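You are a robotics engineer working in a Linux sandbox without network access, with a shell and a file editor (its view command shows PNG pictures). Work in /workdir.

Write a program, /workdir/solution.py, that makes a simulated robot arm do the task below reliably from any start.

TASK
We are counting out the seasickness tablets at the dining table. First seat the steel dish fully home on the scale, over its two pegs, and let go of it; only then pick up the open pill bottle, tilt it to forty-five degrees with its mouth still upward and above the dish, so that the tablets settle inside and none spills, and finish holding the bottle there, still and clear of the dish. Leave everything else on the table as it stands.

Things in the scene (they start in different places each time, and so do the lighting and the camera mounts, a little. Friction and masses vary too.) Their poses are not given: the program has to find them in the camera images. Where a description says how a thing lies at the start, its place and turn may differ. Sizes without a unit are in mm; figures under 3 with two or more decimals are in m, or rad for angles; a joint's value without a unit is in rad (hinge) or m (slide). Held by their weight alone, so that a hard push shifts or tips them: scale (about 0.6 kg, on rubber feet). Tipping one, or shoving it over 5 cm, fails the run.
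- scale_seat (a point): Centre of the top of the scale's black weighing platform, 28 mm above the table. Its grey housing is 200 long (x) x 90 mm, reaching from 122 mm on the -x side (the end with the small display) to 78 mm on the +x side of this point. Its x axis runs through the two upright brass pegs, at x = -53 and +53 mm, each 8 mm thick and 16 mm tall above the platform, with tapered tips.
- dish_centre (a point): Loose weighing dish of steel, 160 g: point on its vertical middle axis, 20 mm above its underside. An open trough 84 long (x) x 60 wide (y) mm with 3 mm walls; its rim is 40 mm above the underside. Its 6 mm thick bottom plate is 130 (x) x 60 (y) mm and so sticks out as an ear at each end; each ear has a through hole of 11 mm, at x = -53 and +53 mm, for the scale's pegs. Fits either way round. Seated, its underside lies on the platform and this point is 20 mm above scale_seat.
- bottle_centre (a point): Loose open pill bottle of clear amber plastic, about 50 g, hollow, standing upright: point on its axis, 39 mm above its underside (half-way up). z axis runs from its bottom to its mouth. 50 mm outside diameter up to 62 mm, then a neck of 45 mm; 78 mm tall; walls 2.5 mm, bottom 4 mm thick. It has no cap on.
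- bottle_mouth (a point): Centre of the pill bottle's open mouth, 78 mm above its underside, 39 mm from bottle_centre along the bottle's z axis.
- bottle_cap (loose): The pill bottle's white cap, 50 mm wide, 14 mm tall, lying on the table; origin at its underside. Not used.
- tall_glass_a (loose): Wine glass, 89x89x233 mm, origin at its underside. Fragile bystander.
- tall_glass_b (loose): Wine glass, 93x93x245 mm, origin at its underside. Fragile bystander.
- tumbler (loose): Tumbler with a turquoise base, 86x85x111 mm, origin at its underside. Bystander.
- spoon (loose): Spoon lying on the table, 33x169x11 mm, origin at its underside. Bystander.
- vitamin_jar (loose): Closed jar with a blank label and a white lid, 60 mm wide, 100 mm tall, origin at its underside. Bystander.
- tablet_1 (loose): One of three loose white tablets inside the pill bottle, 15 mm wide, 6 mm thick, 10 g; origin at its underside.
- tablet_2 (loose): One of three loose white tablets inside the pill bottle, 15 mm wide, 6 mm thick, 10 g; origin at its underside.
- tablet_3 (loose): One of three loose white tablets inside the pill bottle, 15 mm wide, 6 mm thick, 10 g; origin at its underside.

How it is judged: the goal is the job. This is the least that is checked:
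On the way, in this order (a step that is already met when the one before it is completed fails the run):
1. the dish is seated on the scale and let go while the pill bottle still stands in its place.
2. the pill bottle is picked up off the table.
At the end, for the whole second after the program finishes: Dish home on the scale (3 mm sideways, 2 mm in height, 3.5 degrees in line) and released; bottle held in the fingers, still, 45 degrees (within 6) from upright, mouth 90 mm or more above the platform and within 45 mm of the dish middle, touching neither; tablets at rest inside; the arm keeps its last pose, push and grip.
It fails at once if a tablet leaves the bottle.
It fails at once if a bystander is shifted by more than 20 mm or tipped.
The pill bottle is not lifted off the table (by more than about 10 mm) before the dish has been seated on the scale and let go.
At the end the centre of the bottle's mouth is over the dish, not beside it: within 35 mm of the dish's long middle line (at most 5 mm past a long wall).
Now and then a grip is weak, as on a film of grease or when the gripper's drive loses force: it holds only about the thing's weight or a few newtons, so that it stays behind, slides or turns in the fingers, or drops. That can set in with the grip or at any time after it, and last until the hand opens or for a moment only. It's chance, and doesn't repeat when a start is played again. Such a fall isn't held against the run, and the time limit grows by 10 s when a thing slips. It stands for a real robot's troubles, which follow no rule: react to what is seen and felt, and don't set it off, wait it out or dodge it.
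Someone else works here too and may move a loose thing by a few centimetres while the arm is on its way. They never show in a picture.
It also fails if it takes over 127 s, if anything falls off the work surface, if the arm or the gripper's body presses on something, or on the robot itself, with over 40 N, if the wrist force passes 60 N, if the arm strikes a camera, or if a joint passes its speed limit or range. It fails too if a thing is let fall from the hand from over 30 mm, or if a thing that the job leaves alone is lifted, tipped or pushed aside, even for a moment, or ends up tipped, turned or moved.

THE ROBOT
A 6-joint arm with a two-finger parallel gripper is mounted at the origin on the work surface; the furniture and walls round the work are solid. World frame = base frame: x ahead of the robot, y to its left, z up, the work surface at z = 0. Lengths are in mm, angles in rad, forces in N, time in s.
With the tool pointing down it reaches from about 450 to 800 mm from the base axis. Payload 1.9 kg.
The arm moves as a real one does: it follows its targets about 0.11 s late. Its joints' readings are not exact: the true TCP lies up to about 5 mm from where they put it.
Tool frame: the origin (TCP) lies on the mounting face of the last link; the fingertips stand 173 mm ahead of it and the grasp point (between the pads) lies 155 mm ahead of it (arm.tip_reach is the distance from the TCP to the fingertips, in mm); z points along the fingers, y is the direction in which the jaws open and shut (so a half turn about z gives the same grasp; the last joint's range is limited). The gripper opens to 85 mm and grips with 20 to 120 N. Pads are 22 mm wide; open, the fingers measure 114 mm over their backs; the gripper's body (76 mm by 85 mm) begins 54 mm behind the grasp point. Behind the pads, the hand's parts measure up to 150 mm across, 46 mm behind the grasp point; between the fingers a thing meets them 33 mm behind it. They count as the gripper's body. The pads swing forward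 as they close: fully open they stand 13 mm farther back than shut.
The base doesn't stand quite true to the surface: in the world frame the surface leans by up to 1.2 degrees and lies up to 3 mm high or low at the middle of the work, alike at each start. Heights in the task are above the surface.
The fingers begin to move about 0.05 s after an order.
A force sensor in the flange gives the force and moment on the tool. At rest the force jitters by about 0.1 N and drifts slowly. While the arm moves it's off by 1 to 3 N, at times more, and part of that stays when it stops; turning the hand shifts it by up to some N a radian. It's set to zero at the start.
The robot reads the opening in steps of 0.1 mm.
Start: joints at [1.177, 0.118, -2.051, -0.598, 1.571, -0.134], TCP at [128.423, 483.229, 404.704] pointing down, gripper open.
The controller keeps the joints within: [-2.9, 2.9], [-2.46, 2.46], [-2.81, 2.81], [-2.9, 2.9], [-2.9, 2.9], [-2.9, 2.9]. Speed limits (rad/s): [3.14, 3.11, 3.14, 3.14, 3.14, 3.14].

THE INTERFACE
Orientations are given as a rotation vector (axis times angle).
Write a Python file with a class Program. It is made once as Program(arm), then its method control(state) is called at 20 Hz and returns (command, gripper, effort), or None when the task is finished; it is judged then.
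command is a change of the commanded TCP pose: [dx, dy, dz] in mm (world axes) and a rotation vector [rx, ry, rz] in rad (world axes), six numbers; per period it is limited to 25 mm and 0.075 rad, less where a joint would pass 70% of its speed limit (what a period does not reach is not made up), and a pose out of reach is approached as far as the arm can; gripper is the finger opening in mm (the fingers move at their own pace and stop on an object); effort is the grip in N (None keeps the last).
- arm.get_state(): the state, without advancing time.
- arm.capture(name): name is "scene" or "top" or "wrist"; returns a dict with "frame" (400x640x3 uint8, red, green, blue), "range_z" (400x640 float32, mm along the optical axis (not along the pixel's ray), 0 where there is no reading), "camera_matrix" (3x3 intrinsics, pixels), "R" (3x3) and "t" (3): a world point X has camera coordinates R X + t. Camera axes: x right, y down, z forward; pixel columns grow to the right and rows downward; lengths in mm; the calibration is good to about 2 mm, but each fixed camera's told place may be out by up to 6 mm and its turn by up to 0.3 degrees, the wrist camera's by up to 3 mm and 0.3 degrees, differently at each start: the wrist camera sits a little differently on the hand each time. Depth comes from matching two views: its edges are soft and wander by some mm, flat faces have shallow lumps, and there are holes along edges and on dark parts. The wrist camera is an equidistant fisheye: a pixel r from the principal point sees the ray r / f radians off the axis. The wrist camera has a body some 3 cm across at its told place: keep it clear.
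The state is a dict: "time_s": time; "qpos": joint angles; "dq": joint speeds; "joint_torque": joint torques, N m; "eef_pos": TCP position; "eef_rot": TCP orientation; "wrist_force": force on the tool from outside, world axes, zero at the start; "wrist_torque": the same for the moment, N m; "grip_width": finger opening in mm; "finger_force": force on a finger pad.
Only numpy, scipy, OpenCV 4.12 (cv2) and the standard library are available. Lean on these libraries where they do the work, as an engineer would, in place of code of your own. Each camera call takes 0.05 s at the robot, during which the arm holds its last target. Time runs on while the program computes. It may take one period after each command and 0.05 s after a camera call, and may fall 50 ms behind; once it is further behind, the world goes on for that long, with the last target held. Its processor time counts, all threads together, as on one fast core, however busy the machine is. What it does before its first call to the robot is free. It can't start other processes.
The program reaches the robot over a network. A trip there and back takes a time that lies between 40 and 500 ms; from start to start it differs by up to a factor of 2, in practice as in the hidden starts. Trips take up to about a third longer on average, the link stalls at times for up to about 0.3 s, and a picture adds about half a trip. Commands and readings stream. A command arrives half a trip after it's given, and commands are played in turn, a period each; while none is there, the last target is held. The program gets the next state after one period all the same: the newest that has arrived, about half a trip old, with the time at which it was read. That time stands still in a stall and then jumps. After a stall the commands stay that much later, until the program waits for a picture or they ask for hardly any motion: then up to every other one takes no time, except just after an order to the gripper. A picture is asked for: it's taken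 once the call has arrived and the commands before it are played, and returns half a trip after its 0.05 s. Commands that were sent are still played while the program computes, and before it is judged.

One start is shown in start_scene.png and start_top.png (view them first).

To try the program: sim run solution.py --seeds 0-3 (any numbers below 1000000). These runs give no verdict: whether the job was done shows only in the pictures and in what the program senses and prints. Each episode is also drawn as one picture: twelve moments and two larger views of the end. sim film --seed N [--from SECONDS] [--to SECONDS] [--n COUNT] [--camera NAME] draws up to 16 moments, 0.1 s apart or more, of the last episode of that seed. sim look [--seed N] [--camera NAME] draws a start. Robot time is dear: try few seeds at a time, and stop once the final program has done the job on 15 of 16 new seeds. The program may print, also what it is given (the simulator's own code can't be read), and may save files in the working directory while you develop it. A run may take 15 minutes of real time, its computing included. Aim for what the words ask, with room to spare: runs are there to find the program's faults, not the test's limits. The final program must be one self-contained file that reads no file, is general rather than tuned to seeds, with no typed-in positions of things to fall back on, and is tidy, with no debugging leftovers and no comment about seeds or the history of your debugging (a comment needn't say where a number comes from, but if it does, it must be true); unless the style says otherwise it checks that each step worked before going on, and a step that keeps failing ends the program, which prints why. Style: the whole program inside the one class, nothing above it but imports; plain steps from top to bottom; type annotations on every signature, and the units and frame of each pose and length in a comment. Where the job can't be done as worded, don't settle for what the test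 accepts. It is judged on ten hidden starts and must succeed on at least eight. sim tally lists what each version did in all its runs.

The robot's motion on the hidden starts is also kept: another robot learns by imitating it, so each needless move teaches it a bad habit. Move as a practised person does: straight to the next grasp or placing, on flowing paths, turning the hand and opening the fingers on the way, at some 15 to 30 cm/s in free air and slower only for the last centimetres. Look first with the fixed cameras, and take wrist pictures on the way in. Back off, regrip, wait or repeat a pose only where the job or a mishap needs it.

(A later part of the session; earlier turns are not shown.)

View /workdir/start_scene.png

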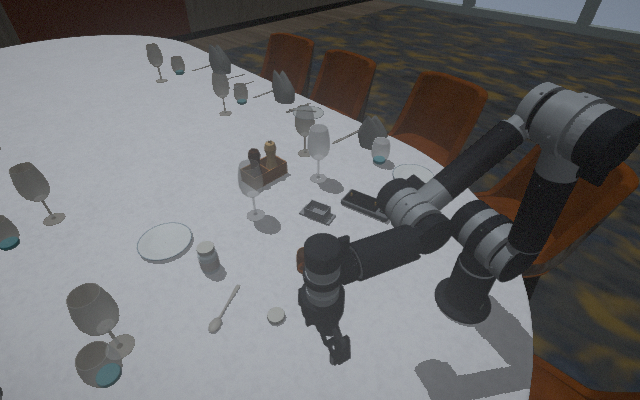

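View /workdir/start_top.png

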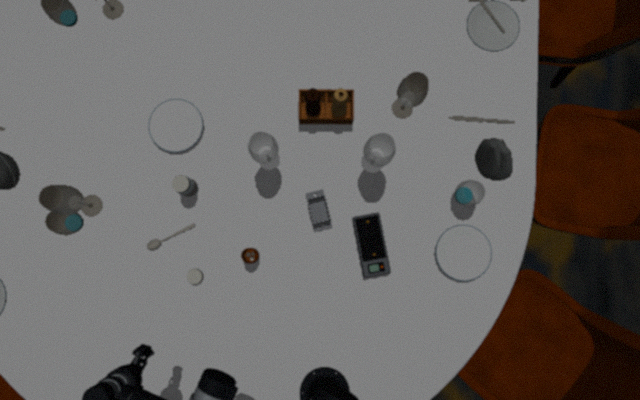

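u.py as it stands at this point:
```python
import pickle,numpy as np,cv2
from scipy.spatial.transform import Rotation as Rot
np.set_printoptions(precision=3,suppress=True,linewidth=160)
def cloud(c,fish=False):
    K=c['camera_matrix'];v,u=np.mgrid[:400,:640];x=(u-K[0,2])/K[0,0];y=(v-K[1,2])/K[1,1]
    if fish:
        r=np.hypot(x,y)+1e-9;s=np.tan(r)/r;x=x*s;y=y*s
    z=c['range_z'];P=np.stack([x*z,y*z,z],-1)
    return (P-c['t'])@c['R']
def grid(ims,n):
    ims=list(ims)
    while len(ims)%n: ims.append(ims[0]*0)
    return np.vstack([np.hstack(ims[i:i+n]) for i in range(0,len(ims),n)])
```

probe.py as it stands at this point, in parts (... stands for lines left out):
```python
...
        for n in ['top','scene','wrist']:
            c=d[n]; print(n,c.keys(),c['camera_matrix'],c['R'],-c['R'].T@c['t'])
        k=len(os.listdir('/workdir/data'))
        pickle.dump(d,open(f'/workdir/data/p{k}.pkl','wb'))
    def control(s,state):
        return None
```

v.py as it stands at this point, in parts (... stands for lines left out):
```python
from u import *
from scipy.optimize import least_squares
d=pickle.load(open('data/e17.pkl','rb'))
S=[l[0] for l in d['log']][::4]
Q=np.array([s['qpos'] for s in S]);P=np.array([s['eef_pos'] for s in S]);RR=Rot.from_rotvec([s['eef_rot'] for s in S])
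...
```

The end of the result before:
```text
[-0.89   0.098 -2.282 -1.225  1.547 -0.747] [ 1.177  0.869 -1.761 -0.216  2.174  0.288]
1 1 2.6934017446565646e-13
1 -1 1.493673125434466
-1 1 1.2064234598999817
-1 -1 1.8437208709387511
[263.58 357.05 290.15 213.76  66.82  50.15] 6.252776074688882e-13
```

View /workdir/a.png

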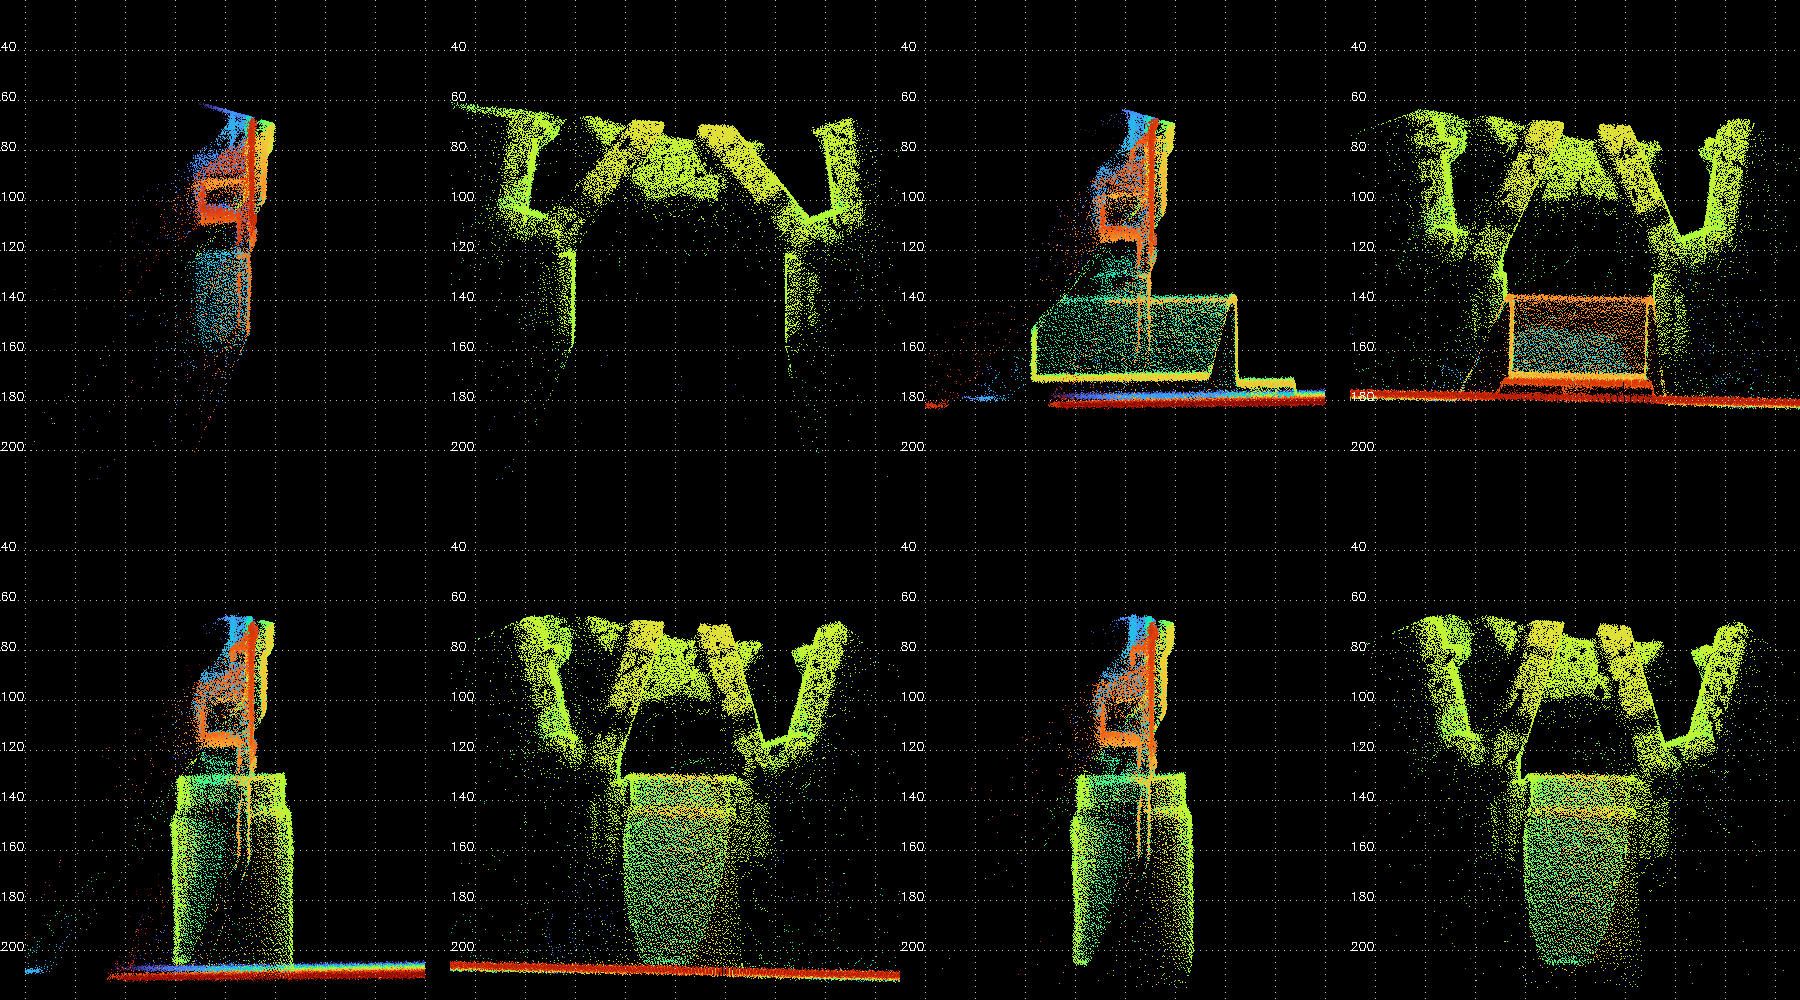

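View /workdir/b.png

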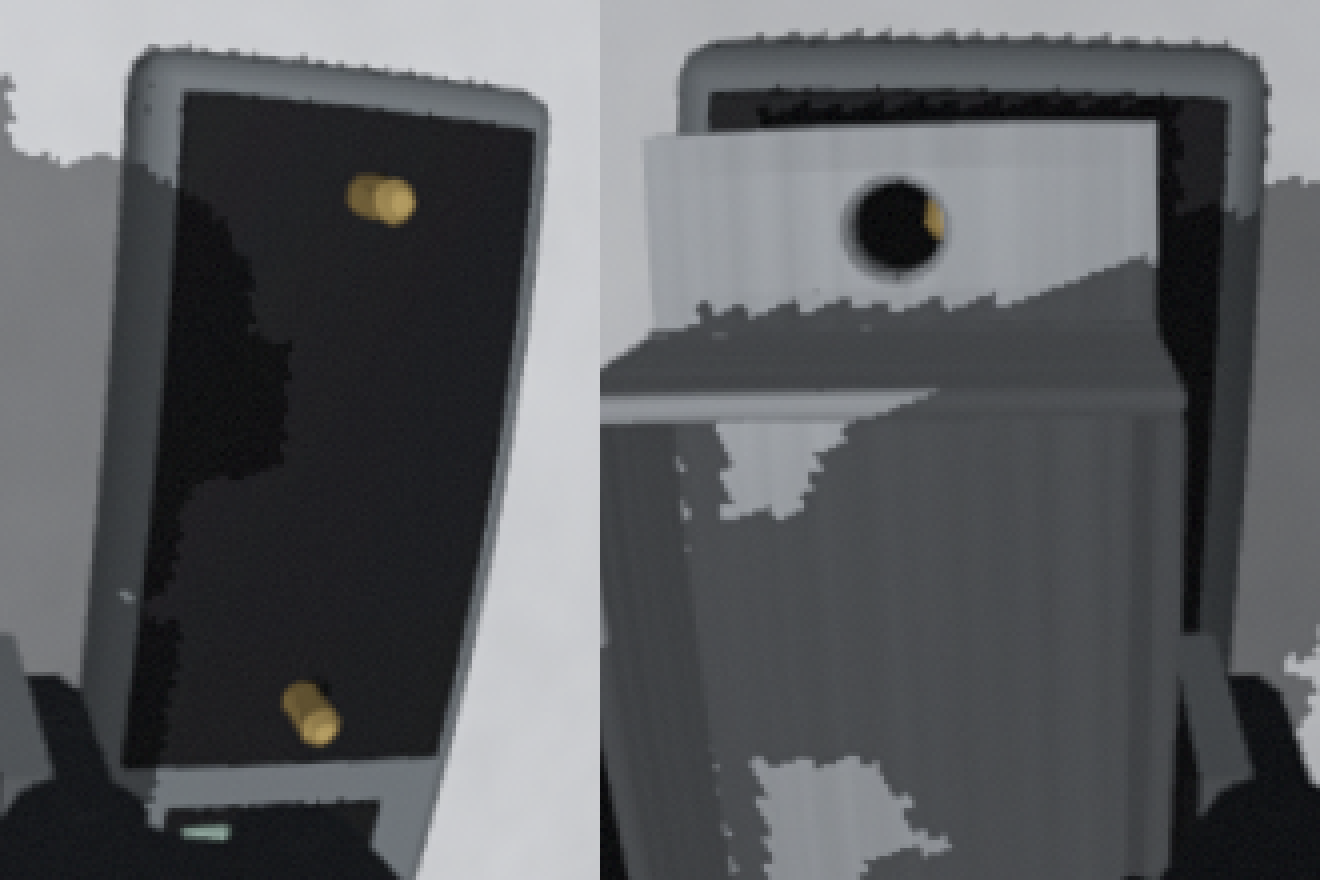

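```bash
cd /workdir; cat > solution.py <<'E'
from types import SimpleNamespace
from typing import Any, Callable, Generator, Optional

import cv2
import numpy as np
from scipy.optimize import least_squares
from scipy.spatial import cKDTree
from scipy.spatial.transform import Rotation


class Program:
    """Seat the dish on the scale's pegs, then hold the pill bottle tilted above it.

    Lengths are in mm, angles in rad, forces in N and times in s. A pose is a 4x4 matrix,
    in the table frame unless its comment names another one.
      table frame: the world frame, leaned and raised so that the table top is z = 0.
      hand frame: origin at the grasp point, z back towards the wrist, y along the jaws' travel.
      dish and bottle frames: origin in the middle of the underside, z up, x along the dish.
      scale frame: origin at scale_seat, z up, x through the pegs.
    A step that moves the arm is a generator and yields one command per period.
    """

    Step = Generator[np.ndarray, None, Any]

    PERIOD = 0.05  # s
    TRIES = 5
    EFFORT = 40.0  # N
    FAST, CARRY, NEAR = 280.0, 240.0, 90.0  # mm/s: empty, loaded, close to things
    TURN = 1.1  # rad/s
    TOOL = np.array([[1, 0, 0, 0], [0, -1, 0, 0], [0, 0, -1, 155.0], [0, 0, 0, 1]])  # TCP, hand frame

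    PLATFORM = 28.0  # mm, top of the platform above the table
    PEG_X, PEG_HEIGHT = 53.0, 16.0  # mm, scale frame
    TOP = {"dish": 40.0, "bottle": 78.0}  # mm, rim above the underside
    WIDTH = {"dish": 60.0, "bottle": 50.0}  # mm, between the jaws
    GRASP = {"dish": 21.0, "bottle": 53.0}  # mm, grasp point above the underside
    MOUTH_HEIGHT = 135.0  # mm, mouth above the platform at the end
    TILT = np.pi / 4  # rad, bottle from upright at the end

    def __init__(self, arm: Any) -> None:
        self.arm = arm
        self.state = arm.get_state()
        self.opening = 85.0  # mm, ordered finger opening
        self.table = np.eye(4)  # table frame, in the world frame
        self.sent = np.eye(4)  # commanded hand pose, world frame
        self.home = np.eye(4)  # hand pose from which the arm hides nothing from the top camera
        self.mount = np.eye(4)  # wrist camera, hand frame
        self.things: dict[str, np.ndarray] = {}  # latest poses of scale, dish and bottle
        self.clutter = np.zeros((0, 3))  # mm, table frame: points of all other things
        self.load: Optional[str] = None  # the thing in the fingers
        self.held = np.eye(4)  # its pose, hand frame
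        self.grip = (0.0, 0.0)  # opening (mm) and finger force (N) when it was gripped
        self.steps = self._job()

    def control(self, state: dict) -> Optional[tuple[np.ndarray, float, float]]:
        self.state = state
        try:
            return next(self.steps), self.opening, self.EFFORT
        except StopIteration:
            print("Done: the dish is seated and the bottle is held tilted above it.")
        except RuntimeError as reason:
            print(f"Giving up: {reason}.")
        return None

    # ------------------------------------------------------------------ the job

    def _job(self) -> Step:
        camera = self._camera(self.arm.capture("wrist"))  # world frame
        self.state = self.arm.get_state()
        self.sent = self._measured()
        self.mount = np.linalg.inv(self.sent) @ camera
        self._survey(("scale", "dish", "bottle"))
        self.home = self._hand()

        for _ in range(self.TRIES):
            if (yield from self._pick("dish")) and (yield from self._seat_dish()):
                break
        else:
            raise RuntimeError("the dish could not be seated on the scale")

        for _ in range(self.TRIES):
            if (yield from self._pick("bottle")) and (yield from self._present_bottle()):
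                break
        else:
            raise RuntimeError("the bottle could not be held over the dish")

    def _pick(self, name: str) -> Step:
        """Go to the thing, look again from just above it, and grip it. True if it is gripped."""
        self.opening = min(85.0, self.WIDTH[name] + 28.0)
        rise = self._pose((0, 0, self.TOP[name] - self.GRASP[name] + 28.0))  # hand frame
        for _ in range(self.TRIES):
            expected = self._grasp(name)
            yield from self._travel(expected @ rise)
            yield from self._relocate(name)
            grasp = self._grasp(name)
            shift, turn = self._apart(expected, grasp)
            if shift < 25.0 and turn < 0.35:
                break
            print(f"The {name} is {shift:.0f} mm from where it was last seen.")
        else:
            raise RuntimeError(f"the {name} does not stay in one place")

        entry = grasp @ self._pose((0, 0, rise[2, 3] - 12.0))  # fingertips just above the rim
        if not (yield from self._move([(entry, self.NEAR), (grasp, self.NEAR)], self._bump(12.0))):
            print(f"The fingers met something on the way down to the {name}.")
            yield from self._move([(grasp @ rise, self.NEAR)])
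            return False

        self.opening = self.WIDTH[name] - 25.0
        yield from self._wait(2.0, lambda: self.state["finger_force"] > 0.6 * self.EFFORT
                              or self.state["grip_width"] < self.opening + 3.0)
        yield from self._wait(0.1)
        self.grip = (self.state["grip_width"], self.state["finger_force"])
        self.load, self.held = name, np.linalg.inv(grasp) @ self.things[name]
        if -9.0 < self.grip[0] - self.WIDTH[name] < 4.0 and self.grip[1] > 0.5 * self.EFFORT:
            return True
        print(f"Poor grip on the {name}: {self.grip[0]:.1f} mm, {self.grip[1]:.0f} N.")
        yield from self._release()
        yield from self._move([(grasp @ rise, self.NEAR)])
        return False

    def _seat_dish(self) -> Step:
        """Carry the dish to the scale, lower it over the pegs and let go. True if it is home."""
        # Both pegs are in sight from beside the scale, on the way in.
        lift = 25.0  # mm
        for _ in range(self.TRIES):
            if not (yield from self._travel(self._viewpoint(), lift)):
                return (yield from self._recover())
            view, lift = self._look(), 0.0
            if not self._still_held(view, 8.0, 0.12):
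                return (yield from self._recover())
            if self._sight_pegs(view):
                break
        else:
            raise RuntimeError("the scale's pegs cannot be seen")

        for _ in range(3):
            # Just short of the seat, the front peg and the front hole lie side by side in the picture.
            short = self._holding(self.things["scale"] @ self._pose((-24.0, 0, self.PEG_HEIGHT + 10.0)))
            if not (yield from self._move([(short, 160.0)], self._lost)):
                return (yield from self._recover())
            view = self._look()
            if not self._still_held(view, 12.0, 0.2):
                return (yield from self._recover())
            self._line_up(view)

            heights = ((self.PEG_HEIGHT + 5.0, 70.0), (self.PEG_HEIGHT - 5.0, 14.0), (-0.5, 22.0))  # mm, mm/s
            legs = [(self._holding(self.things["scale"] @ self._pose((0, 0, z))), speed) for z, speed in heights]
            bump = self._bump(9.0)
            yield from self._move(legs, lambda: bump() or self._lost())
            yield from self._wait(1.5, lambda: self._apart(self._measured(), self.sent)[0] < 1.5 or bump())
            if self._lost():
                return (yield from self._recover())
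            gap = (np.linalg.inv(self.table) @ self._measured() @ self.held)[2, 3] - self.PLATFORM  # mm
            if gap < 4.0:
                break
            print(f"The dish stopped {gap:.0f} mm above the platform.")
            yield from self._move([(self._raised(legs[0][0], 5.0), self.NEAR)])
        else:
            raise RuntimeError("the dish keeps catching on the pegs")

        self.things["dish"] = self._hand() @ self.held
        yield from self._release()
        dish = self._fit(self._look(), "dish", self.things["dish"])
        if dish is not None:
            self.things["dish"] = dish
            shift, turn = self._apart(dish, self.things["scale"])
            if shift < 3.5 and turn < 0.045:
                return True
        print("The dish is not home on the scale.")
        return False

    def _present_bottle(self) -> Step:
        """Lift the bottle and tilt it on the way to the dish. True once all is at rest there."""
        # The grip is checked while the bottle is still low enough to land upright.
        yield from self._move([(self._raised(self._hand(), 20.0), self.NEAR)])
        if not self._still_held(self._look(), 3.0, 0.07):
            return (yield from self._recover())

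        bottle = self._tilted_bottle()
        if not (yield from self._travel(self._holding(bottle))):
            return (yield from self._recover())

        before = None
        for _ in range(2 * self.TRIES):
            yield from self._wait(0.3)
            view = self._look(level=False)
            if not self._still_held(view, 8.0, 0.2):
                return (yield from self._recover())
            actual = view.hand @ self.held
            if self._apart(actual, bottle)[0] > 6.0 or abs(np.arccos(actual[2, 2]) - self.TILT) > 0.035:
                yield from self._move([(self._holding(bottle), self.NEAR)])
                before = None
                continue
            now = self._bottle_floor(view)
            if before is not None and np.mean(np.abs(now - before) > 10.0) < 0.01:
                return True
            before = now
        raise RuntimeError("the bottle or its tablets do not come to rest")

    def _recover(self) -> Step:
        """After a slip: set down what is still in the fingers, or find what fell. Always False."""
        name = self.load
        print(f"The {name} slipped.")
        slipped_at = np.linalg.inv(self.table) @ self._measured()
        in_hand = self._in_hand(self._look(level=False))
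        if in_hand is not None:
            self.held = in_hand
            yield from self._set_down()
        else:
            yield from self._release()
            above = self._pose((*slipped_at[:2, 3], max(slipped_at[2, 3], 150.0)), self._coords(slipped_at)[3])
            self.things[name] = self._pose((*slipped_at[:2, 3], 0.0), self._coords(slipped_at)[3])
            yield from self._travel(above, 20.0)
            yield from self._relocate(name)
        return False

    def _set_down(self) -> Step:
        """Stand the load on the nearest free bit of table and let go of it."""
        name = self.load
        x, y, height, yaw = self._coords(self._hand() @ self.held)[:4]
        offsets = np.arange(-160.0, 161.0, 40.0)  # mm
        spots = [self._pose((x + dx, y + dy, 0.0), yaw) for dx in offsets for dy in offsets]
        cost = self._crowding([self._holding(spot) for spot in spots], self._obstacles(name))
        spot = spots[np.argmin(cost + [np.hypot(s[0, 3] - x, s[1, 3] - y) for s in spots])]
        if np.hypot(spot[0, 3] - x, spot[1, 3] - y) > 1.0 or height > 30.0:
            yield from self._travel(self._holding(self._raised(spot, 25.0)), watch=False)
            in_hand = self._in_hand(self._look())
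            self.held = self.held if in_hand is None else in_hand
        legs = [(self._holding(self._raised(spot, z)), speed) for z, speed in ((6.0, 60.0), (0.5, 12.0))]
        yield from self._move(legs, self._bump(6.0))
        yield from self._release()
        self.things[name] = spot

    def _release(self) -> Step:
        """Open the fingers clear of the load."""
        self.opening = self.WIDTH[self.load] + 18.0
        self.load = None
        if not (yield from self._wait(3.0, lambda: self.state["grip_width"] > self.opening - 8.0)):
            raise RuntimeError("the fingers do not open")

    def _relocate(self, name: str) -> Step:
        """Update the thing's pose from a wrist picture, or failing that from the top camera."""
        view = self._look()
        guess = self._search(view, name, self.things[name][:2, 3], 130.0)
        found = None if guess is None else self._fit(view, name, guess, thorough=True)
        if found is None:
            print(f"The {name} is not under the hand.")
            yield from self._travel(self.home, 40.0)
            self._survey((name,))
        elif found[2, 2] < np.cos(0.6):
            raise RuntimeError(f"the {name} has fallen over")
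        else:
            self.things[name] = found

    # ------------------------------------------------------------------ choosing hand poses

    def _grasp(self, name: str) -> np.ndarray:
        """The hand pose that grips the thing from above with most room and least turning."""
        turns = (0.0, np.pi) if name == "dish" else np.arange(0.0, 2 * np.pi, np.pi / 18)
        grasps = [self.things[name] @ self._pose((0, 0, self.GRASP[name]), turn) for turn in turns]
        obstacles = self._obstacles(name)
        cost = self._crowding(grasps, obstacles) + self._crowding([self._raised(g, 50.0) for g in grasps], obstacles)
        return grasps[np.argmin(cost + [self._turning(g) for g in grasps])]

    def _viewpoint(self) -> np.ndarray:
        """A hand pose beside the scale; also settles which way round the dish goes on."""
        obstacles, options = self._obstacles("dish", "scale"), []
        for turn in (0.0, np.pi):
            seat = self.things["scale"] @ self._pose((0, 0, 0), turn)
            landing = [self._holding(seat @ self._pose(at)) for at in ((0, 0, 0), (-24.0, 0, 26.0))]  # mm, scale frame
            base = self._crowding(landing, obstacles).sum() + self._turning(landing[0])
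            for side in (-125.0, 125.0):  # mm, scale frame
                for height in (50.0, 85.0, 120.0):  # mm, dish above the platform
                    hand = self._holding(seat @ self._pose((-30.0, side, height)))
                    way_in = [hand, self._raised(hand, 0.0, (landing[1][:3, 3] - hand[:3, 3]) / 2)]
                    cost = base + self._crowding(way_in, obstacles).sum() + self._apart(hand, self._hand())[0] + height
                    options.append((cost, hand, seat))
        _, hand, self.things["scale"] = min(options, key=lambda option: option[0])
        return hand

    def _tilted_bottle(self) -> np.ndarray:
        """The bottle's last pose: mouth above the dish's middle, one finger under its side."""
        x, y = self.things["dish"][:2, 3]
        own_turn = self._pose((0, 0, -self.TOP["bottle"]), self._coords(self.held, wound=False)[3])  # mouth to bottle
        mouth = (x, y, self.PLATFORM + self.MOUTH_HEIGHT)  # mm, table frame
        bottles = [self._pose(mouth, np.arctan2(y, x) + swing, 0.0, roll) @ own_turn
                   for swing in np.linspace(-0.6, 0.6, 7) for roll in (-self.TILT, self.TILT)]
        hands = [self._holding(bottle) for bottle in bottles]
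        cost = 3.0 * self._crowding(hands, self._obstacles("bottle", "dish"), margin=45.0)
        cost += [self._turning(h) + 0.3 * self._apart(h @ self.TOOL, self._hand() @ self.TOOL)[0] for h in hands]
        return bottles[np.argmin(cost)]

    def _holding(self, pose: np.ndarray) -> np.ndarray:
        """The hand pose that puts the load at the given pose."""
        return pose @ np.linalg.inv(self.held)

    def _turning(self, hand: np.ndarray) -> float:
        """Cost, in mm of travel, of turning to this hand pose and of a wound-up wrist there."""
        x, y, _, yaw = self._coords(hand)[:4]
        return 60.0 * abs(yaw - self._coords(self._hand())[3]) + 50.0 * abs(yaw - np.arctan2(y, x))

    def _obstacles(self, *but: Optional[str]) -> cKDTree:
        """Points (mm, table frame) of everything on the table but the named things."""
        boxes = {"scale": (122.0, 45.0, (0.0,)), "dish": (42.0, 30.0, (10.0, 40.0)),
                 "bottle": (22.0, 22.0, (25.0, 50.0, 78.0))}  # mm, own frames: half sides, levels
        points = [self.clutter]
        for name, (length, width, levels) in boxes.items():
            if name not in but:
                grid = np.meshgrid(np.linspace(-length, length, 13), np.linspace(-width, width, 6), levels)
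                points.append(self._apply(self.things[name], np.stack(grid, -1).reshape(-1, 3)))
        return cKDTree(np.vstack(points))

    def _crowding(self, hands: Any, obstacles: cKDTree, margin: float = 30.0) -> np.ndarray:
        """Cost per hand pose, in mm of travel, of coming within margin (mm) of things or of the arm's limits."""
        hands = np.asarray(hands)
        # Balls round the hand and its load: x, y, z and radius in mm, hand frame.
        jaw = max(self.opening, self.WIDTH.get(self.load, 0.0)) / 2
        balls = [(0, 0, z, 45.0) for z in (95.0, 130.0, 165.0, 205.0)] + [(*self.mount[:3, 3], 24.0)]
        for side in (-1, 1):
            balls += [(0, side * (jaw + 6), 2, 12.0), (0, side * (jaw + 6), 24, 13.0),
                      (0, side * (jaw + 14), 48, 19.0), (0, side * 52, 78, 20.0)]
        loads = {None: [], "bottle": [(0, 0, z, 28.0) for z in (22.0, 55.0)],
                 "dish": [(x, y, z, z) for x, z in ((-57, 10), (-24, 18), (24, 18), (57, 10)) for y in (z - 31, 31 - z)]}
        balls += [(*self._apply(self.held, np.array(ball[:3])), ball[3]) for ball in loads[self.load]]
        balls = np.array(balls)
        centres = hands[:, None, :3, 3] + np.einsum("nij,bj->nbi", hands[:, :3, :3], balls[:, :3])

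        # The 214 mm wrist link runs back from joint 5, square to the hand, in the arm's upright plane.
        wrist = centres[:, 3]
        bearing = np.arctan2(wrist[:, 1], wrist[:, 0]) - np.arcsin(67.0 / np.hypot(*wrist[:, :2].T).clip(100.0))
        link = np.cross(np.c_[-np.sin(bearing), np.cos(bearing), 0 * bearing], hands[:, :3, 2])
        link /= np.linalg.norm(link, axis=1, keepdims=True)
        along = wrist[:, None] - link[:, None] * np.array([70.0, 140.0, 214.0])[:, None]
        centres, radii = np.concatenate([centres, along], 1), np.r_[balls[:, 3], 45.0, 50.0, 60.0]

        distance = obstacles.query(centres, distance_upper_bound=60.0 + margin)[0]
        room = (distance - radii).min(1)  # mm
        reach = along[:, 2, 0] * np.cos(bearing) + along[:, 2, 1] * np.sin(bearing)  # mm, joint 4 from the base axis
        joint6 = np.abs(self._wrap(np.arctan2(hands[:, 1, 0], hands[:, 0, 0]) - bearing))
        return (1500.0 * ((margin - room).clip(0.0) / margin) ** 3 + 0.2 * (215.0 - reach).clip(0.0) ** 2
                + 0.2 * (reach - 580.0).clip(0.0) ** 2 + 1e6 * (joint6 > 2.82))

    # ------------------------------------------------------------------ moving

    def _travel(self, goal: np.ndarray, lift: float = 0.0, watch: bool = True) -> Step:
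        """Rise by lift (mm), then take the shortest roomy arc to the hand pose. False if the load slips."""
        start = self._hand()
        if self.load is None:
            for name in self.TOP:  # fingers that stand round a thing leave it upwards
                x, y, z = self._apply(np.linalg.inv(self.things[name]), start[:3, 3])
                if np.hypot(x, y) < 30.0:
                    lift = max(lift, self.TOP[name] + 22.0 - z)
        start = self._raised(start, lift)
        first, last = self._coords(start), self._coords(goal)
        share = np.linspace(0.0, 1.0, 200)
        span = np.hypot(*(last - first)[:2])  # mm
        across = np.array([first[1] - last[1], last[0] - first[0]])  # mm, table frame

        routes = []
        for bow in (0.0, 0.06, -0.06, 0.12, -0.12, 0.2, -0.2, 0.3, -0.3):  # share of the span
            for height, slope in ((0, 1), (95, 1), (125, 1), (125, 5), (165, 1), (165, 5), (220, 2), (320, 5)):  # mm, 1
                route = np.linspace(first, last, len(share))
                route[:, :2] += bow * np.outer(4 * share * (1 - share), across)
                ramp = np.minimum(first[2] + slope * span * share, last[2] + slope * span * (1 - share))
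                route[:, 2] = np.maximum(route[:, 2], np.minimum(ramp, height))
                run = np.r_[0.0, np.cumsum(np.linalg.norm(np.diff(route[:, :3], axis=0), axis=1) + 1e-6)]  # mm
                marks = np.linspace(0.0, run[-1], int(run[-1] / 25.0) + 3)
                route = np.stack([np.interp(marks, run, column) for column in route.T], 1)
                route[:, 3] = np.linspace(first[3], last[3], len(route))
                tilting = np.clip(2.0 * marks / run[-1] - (1.0 if goal[2, 2] < start[2, 2] else 0.0), 0.0, 1.0)
                route[:, 4:] = first[4:] + np.outer(tilting, last[4:] - first[4:])
                routes.append((run[-1], route))

        obstacles, best, least = self._obstacles(self.load), [], np.inf
        for length, route in sorted(routes, key=lambda entry: entry[0]):
            if length >= least:
                break
            poses = self._poses(route)
            cost = length + self._crowding(poses, obstacles).sum()
            if cost < least:
                best, least = poses, cost
        speed = self.CARRY if self.load else self.FAST
        legs = [(best[0], 0.6 * speed)] + [(pose, speed) for pose in best[1:]]
        return (yield from self._move(legs, self._slipping if self.load and watch else None))

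    def _move(self, legs: list[tuple[np.ndarray, float]], stop: Optional[Callable[[], bool]] = None) -> Step:
        """Flow through (hand pose, mm/s) legs with rounded corners. False if stop() ended it early."""
        knots = np.array([self._coords(self._hand())] + [self._coords(pose) for pose, _ in legs])
        change = np.diff(knots, axis=0)
        seconds = np.maximum(np.linalg.norm(change[:, :3], axis=1) / [speed for _, speed in legs],
                             np.linalg.norm(change[:, 3:], axis=1) / self.TURN)
        times = np.r_[0.0, np.cumsum(seconds + 1e-6)]
        window = np.hanning(11)[1:-1] / np.hanning(11).sum()
        ticks = np.arange(2 - len(window), np.ceil(times[-1] / self.PERIOD) + len(window)) * self.PERIOD
        path = np.stack([np.convolve(np.interp(ticks, times, column), window, "valid") for column in knots.T], 1)
        for target in self.table @ self._poses(path):  # world frame
            if stop is not None and stop():
                return False
            old, new = self.sent @ self.TOOL, target @ self.TOOL
            self.sent = target
            yield np.r_[new[:3, 3] - old[:3, 3], Rotation.from_matrix(new[:3, :3] @ old[:3, :3].T).as_rotvec()]
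        return True

    def _wait(self, seconds: float, until: Optional[Callable[[], bool]] = None) -> Step:
        """Hold still for that long, or until the condition is met (then True)."""
        for _ in range(round(seconds / self.PERIOD)):
            if until is not None and until():
                return True
            yield np.zeros(6)
        return False

    # ------------------------------------------------------------------ feeling

    def _bump(self, limit: float) -> Callable[[], bool]:
        """A test for the wrist force having changed by more than limit (N) from now."""
        rest = np.array(self.state["wrist_force"])
        return lambda: bool(np.linalg.norm(self.state["wrist_force"] - rest) > limit)

    def _lost(self) -> bool:
        """Whether the fingers have closed further, because the load has left them."""
        return self.state["grip_width"] < self.grip[0] - 6.0

    def _slipping(self) -> bool:
        """Whether the load has left the fingers or their force has faded."""
        return self._lost() or self.state["finger_force"] < 0.3 * self.grip[1]

    # ------------------------------------------------------------------ seeing

    def _look(self, camera: str = "wrist", level: bool = True) -> SimpleNamespace:
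        """Take a picture and, if level is set, refit the table frame to the table top in it."""
        shot = self.arm.capture(camera)
        self.state = self.arm.get_state()
        depth, matrix = shot["range_z"], shot["camera_matrix"]
        row, column = np.indices(depth.shape, dtype=np.float32)
        rays = self._rays(np.stack([column, row], -1), matrix, camera == "wrist")
        valid = depth > 0
        if camera == "wrist":  # drop the pixels that hang between a near and a far surface
            spread = cv2.dilate(depth, None) - cv2.erode(np.where(valid, depth, 1e4).astype(np.float32), None)
            valid &= spread < 14.0
        local = rays[valid] * depth[valid, None]  # mm, camera frame
        eye = self._camera(shot)  # world frame

        if level:
            points = self._apply(np.linalg.inv(self.table) @ eye, local[::23])
            points = points[(np.abs(points[:, 2]) < 25.0) & (np.hypot(*(points[:, :2] - eye[:2, 3]).T) < 0.3 * eye[2, 3] + 120.0)]
            if len(points) > 300:
                terms = np.c_[points[:, :2], np.ones(len(points))]
                plane = np.array([0.0, 0.0, np.median(points[:, 2])])
                for _ in range(10):
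                    error = np.abs(points[:, 2] - terms @ plane)
                    near = error < 2.5 * np.median(error)
                    plane = np.linalg.lstsq(terms[near], points[near, 2], rcond=None)[0]
                self.table = self.table @ self._pose((0, 0, plane[2]), 0.0, -plane[0], plane[1])

        eye = np.linalg.inv(self.table) @ eye
        return SimpleNamespace(image=shot["frame"], matrix=matrix, eye=eye, fisheye=camera == "wrist",
                               hand=eye @ np.linalg.inv(self.mount), points=self._apply(eye, local),
                               colours=shot["frame"][valid])

    def _survey(self, names: tuple[str, ...]) -> None:
        """Find the named things with the top camera and map everything else as clutter."""
        view = self._look("top")
        x, y, z = view.points.T
        hand = self._hand()
        in_reach = (np.hypot(x, y) > 250.0) & (np.hypot(x, y) < 1000.0) & (z > -30.0) & (x > 0.0)
        keep = in_reach & (np.arctan2(y, x) < np.arctan2(hand[1, 3], hand[0, 3]) - 0.3)  # leaves out the arm
        view.points, view.colours = view.points[keep], view.colours[keep]
        for name in names:
            found = self._search(view, name, np.array([500.0, 0.0]), 560.0)  # mm, table frame: the arm's reach
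            if found is None:
                raise RuntimeError(f"the {name} cannot be found standing on the table")
            self.things[name] = found

        points = view.points[view.points[:, 2] > 14.0]
        for name, low, high in (("scale", (-135, -57), (135, 57)), ("dish", (-60, -48), (60, 48)),
                                ("bottle", (-42, -42), (42, 42))):  # mm, own frames
            local = self._apply(np.linalg.inv(self.things[name]), points)[:, :2]
            points = points[((local < low) | (local > high)).any(1) | (points[:, 2] > 95.0)]
        # The camera sees only tops; the sides of glasses and jars lie below them.
        points = np.vstack([points - (0, 0, drop) for drop in np.arange(0.0, 101.0, 20.0)])
        self.clutter = np.unique(np.round(points[points[:, 2] > 10.0] / 6.0), axis=0) * 6.0

    def _search(self, view: SimpleNamespace, name: str, centre: np.ndarray, radius: float) -> Optional[np.ndarray]:
        """Rough pose of the thing within radius of centre (mm, table frame), from its shape in a height map."""
        cell, half = 3.0, {"scale": 40, "dish": 21, "bottle": 13}[name]  # mm, cells
        points = view.points
        if view.fisheye:
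            local = self._apply(np.linalg.inv(view.hand), points)
            points = points[(local[:, 2] < -14.0) | (np.abs(local[:, 0]) > 30.0) | (np.abs(local[:, 1]) > 90.0)]
        size = 2 * (int(radius / cell) + half) + 1
        corner = centre - cell * (size // 2)
        index = np.round((points[:, :2] - corner) / cell).astype(int)
        inside = ((index >= 0) & (index < size)).all(1)
        flat = index[inside] @ (size, 1)
        total, count = (cv2.GaussianBlur(np.bincount(flat, weights, size * size).reshape(size, size).astype(np.float32), (0, 0), 0.7)
                        for weights in (points[inside, 2].clip(-10.0, 90.0), None))
        heights = total / (count + 0.02) + np.indices((size, size)).sum(0).astype(np.float32) % 2  # never quite flat

        a, b = np.mgrid[-half:half + 1, -half:half + 1] * cell
        best = (0.0, 0, 0, 0.0)
        for yaw in np.arange(-np.pi / 2, np.pi / 2, np.pi if name == "bottle" else np.pi / 36):
            x, y = np.abs(a * np.cos(yaw) + b * np.sin(yaw)), np.abs(b * np.cos(yaw) - a * np.sin(yaw))
            wall = np.maximum(x - 40.5, y - 28.5)
            shape = {"scale": (x < 100) & (y < 45), "dish": np.exp(-wall ** 2 / 30) + 0.3 * (wall < 0),
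                     "bottle": np.exp(-(np.hypot(x, y) - 22) ** 2 / 30) + 0.15 * (np.hypot(x, y) < 22)}[name]
            scores = cv2.matchTemplate(heights, shape.astype(np.float32), cv2.TM_CCOEFF_NORMED)
            _, score, _, (j, i) = cv2.minMaxLoc(scores)
            best = max(best, (score, i, j, yaw))
        score, i, j, yaw = best
        if score < (0.3 if view.fisheye else 0.55):
            return None
        pose = self._pose((*(corner + cell * np.array([i + half, j + half])), 0.0), yaw)

        if name == "scale":  # the seat lies 22 mm from the housing's middle, towards its dark end
            x, y, _ = self._apply(np.linalg.inv(pose), view.points).T
            ends = [view.colours[(np.abs(x - at) < 14.0) & (np.abs(y) < 28.0)].mean() for at in (72.0, -72.0)]
            pose = pose @ self._pose((22.0 if ends[0] < ends[1] else -22.0, 0, self.PLATFORM))
        return pose

    def _surface(self, name: str, points: np.ndarray) -> np.ndarray:
        """Signed distance (mm) from the thing's surface of points in its own frame."""
        x, y, z = np.abs(points[:, 0]), np.abs(points[:, 1]), points[:, 2]
        if name == "dish":
            side = np.maximum(x - 40.5, y - 28.5)
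            walls = np.maximum(np.abs(side) - 1.5, z - 40.0)
            plate = np.maximum(np.maximum(x - 65.0, y - 30.0), z - 6.0)
            return np.maximum(np.minimum(np.minimum(walls, plate), np.maximum(side, z - 8.0)), -z)
        radius = np.hypot(x, y)
        wall = np.abs(radius - np.interp(z, (61.0, 63.0), (23.75, 21.25))) - 1.25
        return np.maximum(np.minimum(np.maximum(wall, z - 78.0), np.maximum(radius - 25.0, z - 4.0)), -z)

    def _fit(self, view: SimpleNamespace, name: str, guess: np.ndarray, thorough: bool = False) -> Optional[np.ndarray]:
        """The thing's pose fitted to the wrist camera's points; thorough also tries it raised, lowered and leaning."""
        middle = self._apply(guess, np.array([0.0, 0.0, self.TOP[name] / 2]))
        points = view.points[::3]
        points = points[(np.linalg.norm(points - middle, axis=1) < (85.0 if name == "dish" else 70.0)) & (points[:, 2] > 3.5)]
        x, y, z = self._apply(np.linalg.inv(view.hand), points).T
        fingers = (np.abs(x) < 25.0) & (z > -22.0) & ((np.abs(y) > self.state["grip_width"] / 2 - 4.0) | (z > 33.0))
        points = points[~fingers]
        if len(points) < 150:
            return None
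        points = points[::len(points) // 700 + 1]

        starts = [(0.0, 0.0)]  # mm and rad, own frame: rise and pitch about the grasp point
        if thorough:
            starts += [(rise, pitch) for pitch in (0.0, 0.35, -0.35) for rise in (-10.0, -22.0, 20.0, 40.0)]
        pivot = self._pose((0, 0, self.GRASP[name]))
        best, most = guess, 0.0
        for rise, pitch in starts:
            start = guess @ pivot @ self._pose((0, 0, rise), 0.0, pitch) @ np.linalg.inv(pivot)
            local = self._apply(np.linalg.inv(start), points)

            def moved(step: np.ndarray) -> np.ndarray:
                """Pose, start frame, of a shift (mm) and a turn (hundredths of a rad)."""
                return self._pose(step[:3], step[3] / 100 if name == "dish" else 0.0, *(step[4:] / 100))

            def errors(step: np.ndarray) -> np.ndarray:
                return self._surface(name, self._apply(np.linalg.inv(moved(step)), local))

            step = np.full(6, 0.01)
            for scale in (3.0, 0.8):  # mm
                step = least_squares(errors, step, loss="cauchy", f_scale=scale, xtol=3e-3, ftol=1e-4, max_nfev=15).x
            error = np.abs(errors(step))
            share = np.mean(error < 1.2)
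            if share > most:
                best, most = start @ moved(step), share
                purity = np.sum(error < 1.2) / np.sum(error < 8.0)
            if share > 0.4 and purity > 0.88:
                break
        return best if most > 0.2 and purity > 0.65 else None

    def _in_hand(self, view: SimpleNamespace) -> Optional[np.ndarray]:
        """The load's pose in the hand frame, or None if it is no longer between the pads."""
        pose = None if self._lost() else self._fit(view, self.load, view.hand @ self.held, thorough=True)
        if pose is None:
            return None
        x, _, z = self._apply(np.linalg.inv(pose), view.hand[:3, 3])
        return np.linalg.inv(view.hand) @ pose if abs(x) < 40.0 and z < self.TOP[self.load] + 12.0 else None

    def _still_held(self, view: SimpleNamespace, slide: float, turn: float) -> bool:
        """Measure the load in the hand; True if it has slid and turned by less than that (mm, rad)."""
        held = self._in_hand(view)
        if held is None:
            return False
        self.held = held
        slid = abs(self._apply(np.linalg.inv(held), np.zeros(3))[2] - self.GRASP[self.load])
        return slid < slide and held[2, 2] > np.cos(turn) and not self._slipping()

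    def _pegs(self, view: SimpleNamespace) -> list[np.ndarray]:
        """Places (mm, table frame) of the brass spots of a peg's size on or near the scale."""
        red, green, blue = cv2.GaussianBlur(view.image.astype(np.float32), (0, 0), 0.7).transpose(2, 0, 1)
        brass = (green - blue > np.maximum(0.24 * green, 9.0)) & (red > green) & (red < 1.5 * green)
        _, _, stats, centres = cv2.connectedComponentsWithStats(brass.astype(np.uint8))
        pegs = []
        for area, pixel in zip(stats[1:, cv2.CC_STAT_AREA], centres[1:]):
            peg = self._on_plane(view, pixel, self._pose((0, 0, self.PLATFORM + 0.47 * self.PEG_HEIGHT)))
            face = area * (np.linalg.norm(peg - view.eye[:3, 3]) / view.matrix[0, 0]) ** 2  # mm^2
            if 40.0 < face < 260.0 and np.linalg.norm(peg - self.things["scale"][:3, 3]) < 110.0:
                pegs.append(np.r_[peg[:2], self.PLATFORM])
        return pegs

    def _sight_pegs(self, view: SimpleNamespace) -> bool:
        """Set the scale's pose from its two pegs. With only one in sight, shift it to that one."""
        scale, pegs = self.things["scale"], self._pegs(view)
        pairs = [(abs(np.linalg.norm(front - back) - 2 * self.PEG_X), front, back)
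                 for front in pegs for back in pegs if (front - back) @ scale[:3, 0] > 90.0]
        if pairs:
            misfit, front, back = min(pairs, key=lambda pair: pair[0])
            if misfit < 3.0:
                self.things["scale"] = self._pose((front + back) / 2, np.arctan2(*(front - back)[1::-1]))
                return True
        shifts = [peg - self._apply(scale, np.array([x, 0, 0])) for peg in pegs for x in (-self.PEG_X, self.PEG_X)]
        shift = min(shifts, key=np.linalg.norm, default=np.zeros(3))
        self.things["scale"] = self._raised(scale, 0.0, shift - 10.0 * scale[:3, 0])
        print("The pegs are not both in sight.")
        return False

    def _line_up(self, view: SimpleNamespace) -> None:
        """Refine the scale's pose by its front peg and the held dish's pose by its front hole."""
        expected = self._apply(self.things["scale"], np.array([self.PEG_X, 0, 0]))
        shift = min((peg - expected for peg in self._pegs(view)), key=np.linalg.norm, default=None)
        if shift is not None and np.linalg.norm(shift) < 10.0:
            self.things["scale"] = self._raised(self.things["scale"], 0.0, shift)

        # The black platform shows through the hole: look straight down on a 20 mm square round it.
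        ear = view.hand @ self.held @ self._pose((self.PEG_X, 0, 3.0))
        patch = cv2.GaussianBlur(self._patch(view, ear, 10.0, 0.25), (0, 0), 1.0)
        x, y = np.mgrid[-10.0:10.01:0.25, -10.0:10.01:0.25]  # mm, dish frame, from the hole
        dark, steel = np.median(patch[np.hypot(x, y) < 3.0]), np.percentile(patch[np.hypot(x, y) > 8.0], 10)
        hole = (patch < dark + 0.35 * (steel - dark)) & (np.hypot(x, y) < 8.0)
        if steel > dark + 15.0 and 60.0 < hole.sum() * 0.25 ** 2 < 105.0:
            self.held = self.held @ self._pose((x[hole].mean(), y[hole].mean(), 0))

    def _bottle_floor(self, view: SimpleNamespace) -> np.ndarray:
        """Grey levels of the middle of the held bottle's floor, where the tablets show through."""
        floor = view.hand @ self.held @ self._pose((0, 0, 8.0))
        return cv2.GaussianBlur(self._patch(view, floor, 17.0, 1.0), (0, 0), 1.0)

    def _patch(self, view: SimpleNamespace, plane: np.ndarray, half: float, cell: float) -> np.ndarray:
        """Grey levels in a wrist picture of a square (half side and cell in mm) in the pose's xy plane."""
        x, y = np.mgrid[-half:half + 0.01:cell, -half:half + 0.01:cell]
        local = self._apply(np.linalg.inv(view.eye) @ plane, np.stack([x, y, 0 * x], -1))
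        off_axis = np.hypot(local[..., :1], local[..., 1:2]) + 1e-9
        pixels = local[..., :2] / off_axis * np.arctan2(off_axis, local[..., 2:]) * view.matrix[0, 0] + view.matrix[:2, 2]
        return cv2.remap(view.image.mean(2, dtype=np.float32), pixels.astype(np.float32), None, cv2.INTER_LINEAR)

    def _on_plane(self, view: SimpleNamespace, pixel: np.ndarray, plane: np.ndarray) -> np.ndarray:
        """Where (mm, table frame) the pixel's ray meets the pose's xy plane."""
        ray = view.eye[:3, :3] @ self._rays(pixel, view.matrix, view.fisheye)
        return view.eye[:3, 3] + ray * ((plane[:3, 3] - view.eye[:3, 3]) @ plane[:3, 2]) / (ray @ plane[:3, 2])

    @staticmethod
    def _rays(pixels: np.ndarray, matrix: np.ndarray, fisheye: bool) -> np.ndarray:
        """Rays, camera frame with z = 1, through (column, row) pixels."""
        flat = (pixels - matrix[:2, 2]) / matrix[0, 0]
        if fisheye:
            angle = np.hypot(flat[..., :1], flat[..., 1:]) + 1e-9
            flat = flat * (np.tan(angle) / angle)
        return np.concatenate([flat, np.ones_like(flat[..., :1])], -1)

    # ------------------------------------------------------------------ poses

    def _hand(self) -> np.ndarray:
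        """The commanded hand pose, table frame."""
        return np.linalg.inv(self.table) @ self.sent

    def _measured(self) -> np.ndarray:
        """The hand pose that the joints report, world frame."""
        tool = self._pose(self.state["eef_pos"])
        tool[:3, :3] = Rotation.from_rotvec(np.array(self.state["eef_rot"])).as_matrix()
        return tool @ np.linalg.inv(self.TOOL)

    @staticmethod
    def _camera(shot: dict) -> np.ndarray:
        """The camera's pose for a picture, world frame."""
        return np.linalg.inv(np.vstack([np.c_[shot["R"], shot["t"]], (0, 0, 0, 1)]))

    @staticmethod
    def _poses(coords: np.ndarray) -> np.ndarray:
        """Poses from rows of x, y, z (mm), yaw, pitch, roll (rad)."""
        poses = np.tile(np.eye(4), (len(coords), 1, 1))
        poses[:, :3, :3] = Rotation.from_euler("ZYX", coords[:, 3:]).as_matrix()
        poses[:, :3, 3] = coords[:, :3]
        return poses

    def _pose(self, place: Any, yaw: float = 0.0, pitch: float = 0.0, roll: float = 0.0) -> np.ndarray:
        """The pose with that origin (mm) and turn (rad)."""
        return self._poses(np.array([[*place, yaw, pitch, roll]], dtype=float))[0]

    def _coords(self, pose: np.ndarray, wound: bool = True) -> np.ndarray:
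        """x, y, z (mm), yaw, pitch, roll (rad); a wound yaw never takes joint 6 through its stop."""
        yaw, pitch, roll = Rotation.from_matrix(pose[:3, :3]).as_euler("ZYX")
        bearing = np.arctan2(pose[1, 3], pose[0, 3]) - 0.13 if wound else 0.0
        return np.r_[pose[:3, 3], bearing + self._wrap(yaw - bearing), pitch, roll]

    @staticmethod
    def _raised(pose: np.ndarray, rise: float, shift: Any = (0.0, 0.0, 0.0)) -> np.ndarray:
        """The pose moved up by rise and along by shift (mm, table frame)."""
        pose = pose.copy()
        pose[:3, 3] += np.add(shift, (0.0, 0.0, rise))
        return pose

    @staticmethod
    def _apart(a: np.ndarray, b: np.ndarray) -> tuple[float, float]:
        """Distance (mm) and angle (rad) between two poses."""
        return np.linalg.norm(a[:3, 3] - b[:3, 3]), Rotation.from_matrix(a[:3, :3].T @ b[:3, :3]).magnitude()

    @staticmethod
    def _apply(pose: np.ndarray, points: np.ndarray) -> np.ndarray:
        """Points (mm) in the pose's own frame, moved to the frame that the pose is given in."""
        return points @ pose[:3, :3].T + pose[:3, 3]

    @staticmethod
    def _wrap(angle: Any) -> Any:
        """The same angle between -pi and pi."""
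        return (angle + np.pi) % (2 * np.pi) - np.pi
E
cat > off.py <<'E'
from u import *
from solution import Program
import time
class Arm:
    def __init__(s,st): s.st=st;s.c=None
    def get_state(s): return s.st
    def capture(s,n): return s.c
def mk(s0,w):
    a=Arm(s0);p=Program(a);p.sent=p._measured();p.mount=np.linalg.inv(p.sent)@p._camera(w);return a,p
def co(p,T):
    if T is None: return None
    c=p._coords(T,False);c[3:]=np.degrees(c[3:]);return c.round(2)
E
cat > v.py <<'E'
from off import *
for k in (1,0):
    d=pickle.load(open(f'data/p{k}.pkl','rb'));a,p=mk(d['s0'],d['wrist']);a.c=d['top'];t=time.time();p._survey(('scale','dish','bottle'));print(time.time()-t,len(p.clutter))
    for n in p.things: print(n,co(p,p.things[n]))
d=pickle.load(open('data/e17.pkl','rb'))
for c in d['pics']:
    if c['name']!='wrist':continue
    a.c=c;a.st=c['state'];t=time.time();v=p._look(level=c['tag']!='btilt');t1=time.time()-t;tag=c['tag'];t=time.time()
    print('--',tag,'table',co(p,p.table),'hand',co(p,v.hand),round(t1,3))
    n='bottle' if tag[0]=='b' else 'dish'
    if tag in('d110','d110b','d70','b150','b110'):
        g=p._search(v,n,p.things[n][:2,3]+30,130);print(co(p,g),co(p,p._fit(v,n,g,True)),time.time()-t)
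    else:
        p.load=n;p.grip=(40,40)
        for dz,pi in ((0,0),(8,0),(18,0),(5,.3)):
            t=time.time();p.held=p._pose((0,0,0),0,pi)@p._pose((0,0,-(23 if n=='dish' else 53)+dz));h=p._in_hand(v);print(co(p,h),round(time.time()-t,3))
        if tag=='near': p.held=h;p._line_up(v);print('hole',co(p,p.held))
    pg=p._pegs(v);print('pegs',pg,np.linalg.norm(pg[0]-pg[1]) if len(pg)>1 else '')
E
OMP_NUM_THREADS=1 python3 v.py
```

```text
0.2921919822692871 17957
scale [553.67 319.52  28.    20.     0.     0.  ]
dish [ 620. -159.    0.    5.    0.    0.]
bottle [479. -93.   0. -90.   0.   0.]
0.24986505508422852 18087
scale [ 430.67 -241.52   28.    -20.      0.      0.  ]
dish [572. 252.   0.  15.   0.   0.]
bottle [545.  63.   0. -90.   0.   0.]
-- d110 table [-0.05  0.03  8.09 -0.    0.61  0.74] hand [569.08 249.06 110.13  14.89   0.84  -1.13] 0.047
[569. 249.   0.  15.   0.   0.] [569.25 248.81   0.76  16.35   0.65  -0.2 ] 0.043427228927612305
pegs [array([ 484.281, -261.428,   28.   ]), array([ 386.037, -222.511,   28.   ])] 105.67056259273204
-- d110b table [-0.05  0.03  8.1  -0.    0.61  0.74] hand [569.82 248.9  107.71  15.01   0.77  -1.21] 0.034
[569. 249.   0.  15.   0.   0.] [569.26 248.99   0.87  16.05   0.67   0.1 ] 0.04230690002441406
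pegs [array([ 484.268, -262.011,   28.   ]), array([ 387.726, -219.85 ,   28.   ])] 105.34713579367259
-- d70 table [-0.05  0.03  8.17 -0.    0.61  0.74] hand [568.47 247.24  68.03  16.42   0.84  -1.18] 0.024
[569. 249.   0.  15.   0.   0.] [569.27 248.74   0.85  16.35   0.73  -0.13] 0.04696846008300781
pegs [array([ 484.504, -261.03 ,   28.   ])] 
-- grip table [-0.05  0.03  8.13 -0.    0.61  0.73] hand [568.26 247.22  25.06  16.49   0.72  -1.2 ] 0.026
[  2.65  -1.31 -23.94   0.28  -0.15   1.18] 0.014
[  2.65  -1.31 -23.94   0.28  -0.15   1.18] 0.023
[  2.65  -1.31 -23.94   0.28  -0.15   1.18] 0.035
[  2.65  -1.31 -23.94   0.28  -0.15   1.18] 0.141
pegs [] 
-- lift table [-0.05  0.02  8.26 -0.    0.62  0.73] hand [568.66 248.99 127.04  16.49   0.61  -1.2 ] 0.022
[  2.75  -1.22 -23.97   0.45  -0.14   1.18] 0.014
[  2.75  -1.22 -23.97   0.45  -0.14   1.18] 0.025
[  2.65  -1.29 -23.98   0.36  -0.05   0.97] 0.039
[  2.75  -1.22 -23.97   0.45  -0.14   1.18] 0.134
pegs [array([ 484.23 , -261.817,   28.   ]), array([ 385.854, -222.335,   28.   ])] 106.00349570724606
-- side table [-0.04  0.02  8.73 -0.    0.63  0.43] hand [ 465.71 -133.55  129.58  -19.91    0.65   -1.02] 0.028
[  2.66  -1.28 -23.94   0.32  -0.04   1.07] 0.014
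[  2.66  -1.28 -23.94   0.32  -0.04   1.07] 0.023
[  2.69  -1.36 -23.93   0.35  -0.19   0.93] 0.035
[  2.67  -1.28 -23.94   0.31  -0.03   1.07] 0.115
pegs [array([ 478.032, -264.057,   28.   ]), array([ 379.649, -224.728,   28.   ])] 105.95332467086922
-- above table [-0.03  0.01  9.42 -0.    0.75  0.39] hand [ 426.55 -236.72  128.62  -20.11    0.58   -1.09] 0.022
[  2.62  -1.35 -23.93   0.31  -0.07   1.02] 0.013
[  2.62  -1.35 -23.93   0.31  -0.07   1.02] 0.023
[  2.76  -1.27 -23.93   0.37  -0.15   1.09] 0.039
[  2.62  -1.35 -23.93   0.31  -0.07   1.02] 0.119
pegs [] 
-- near table [-0.04  0.01  9.39 -0.    0.75  0.38] hand [ 427.   -238.75   84.23  -19.97    0.76   -1.02] 0.027
[  2.63  -1.3  -23.98   0.27  -0.1    1.01] 0.014
[  2.66  -1.38 -23.97   0.43  -0.17   0.99] 0.023
[  2.65  -1.24 -23.97   0.35  -0.15   1.12] 0.037
[  2.63  -1.26 -23.99   0.55  -0.04   1.04] 0.128
hole [  2.95  -1.07 -23.99   0.55  -0.04   1.04]
pegs [] 
-- b150 table [-0.06  0.02  7.67 -0.    0.51  0.61] hand [538.85  62.66 147.98 -16.75   0.86  -1.35] 0.024
[536.  60.   0. -90.   0.   0.] [539.47  58.88   4.82 -90.    -0.49   0.19] 0.034182071685791016
pegs [array([ 480.964, -263.909,   28.   ]), array([ 382.24 , -224.786,   28.   ])] 106.19384615631255
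-- b110 table [-0.06  0.03  7.49 -0.01  0.49  0.6 ] hand [536.2   58.14 109.77 -17.27   0.84  -1.36] 0.023
[536.  60.   0. -90.   0.   0.] [539.19  59.38   0.48 -90.     0.    -0.  ] 0.03800058364868164
pegs [array([ 480.92 , -263.497,   28.   ]), array([ 382.242, -224.455,   28.   ])] 106.12107549479431
-- bgrip table [-0.06  0.03  7.65 -0.    0.51  0.61] hand [536.46  57.23  53.86 -17.25   0.67  -1.33] 0.024
[  2.58  -0.61 -52.79   0.    -0.82   1.44] 0.016
[  2.57  -0.75 -50.06   0.    -0.88   1.4 ] 0.017
[  2.5   -0.6  -49.48   0.    -0.8    1.65] 0.023
[  1.73  -0.4  -49.75   0.     1.36   2.95] 0.019
pegs [array([ 382.898, -223.539,   28.   ])] 
-- blift table [-0.06  0.02  7.82 -0.    0.52  0.6 ] hand [535.05  58.   125.35 -17.25   0.92  -1.39] 0.023
[  2.67  -0.66 -53.09   0.    -0.94   1.33] 0.015
[  2.64  -0.7  -49.57   0.    -0.97   1.38] 0.017
[  2.62  -0.71 -49.29   0.    -0.95   1.39] 0.023
[  1.58  -0.65 -50.55   0.     2.07   1.33] 0.02
pegs [array([ 480.81 , -263.767,   28.   ]), array([ 382.215, -224.588,   28.   ])] 106.09347821919707
-- btilt table [-0.06  0.02  7.82 -0.    0.52  0.6 ] hand [ 427.93 -237.57  147.52  -17.      0.66   43.67] 0.017
[  2.66  -0.57 -53.15   0.    -0.9    1.47] 0.014
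[  2.63  -0.5  -51.16   0.    -0.97   1.68] 0.018
[  2.6   -0.56 -50.51   0.    -0.9    1.58] 0.023
[  1.57  -1.13 -50.15   0.     1.63   0.63] 0.018
pegs [array([ 476.797, -264.774,   28.   ]), array([ 379.094, -226.136,   28.   ])] 105.06559580007774
```

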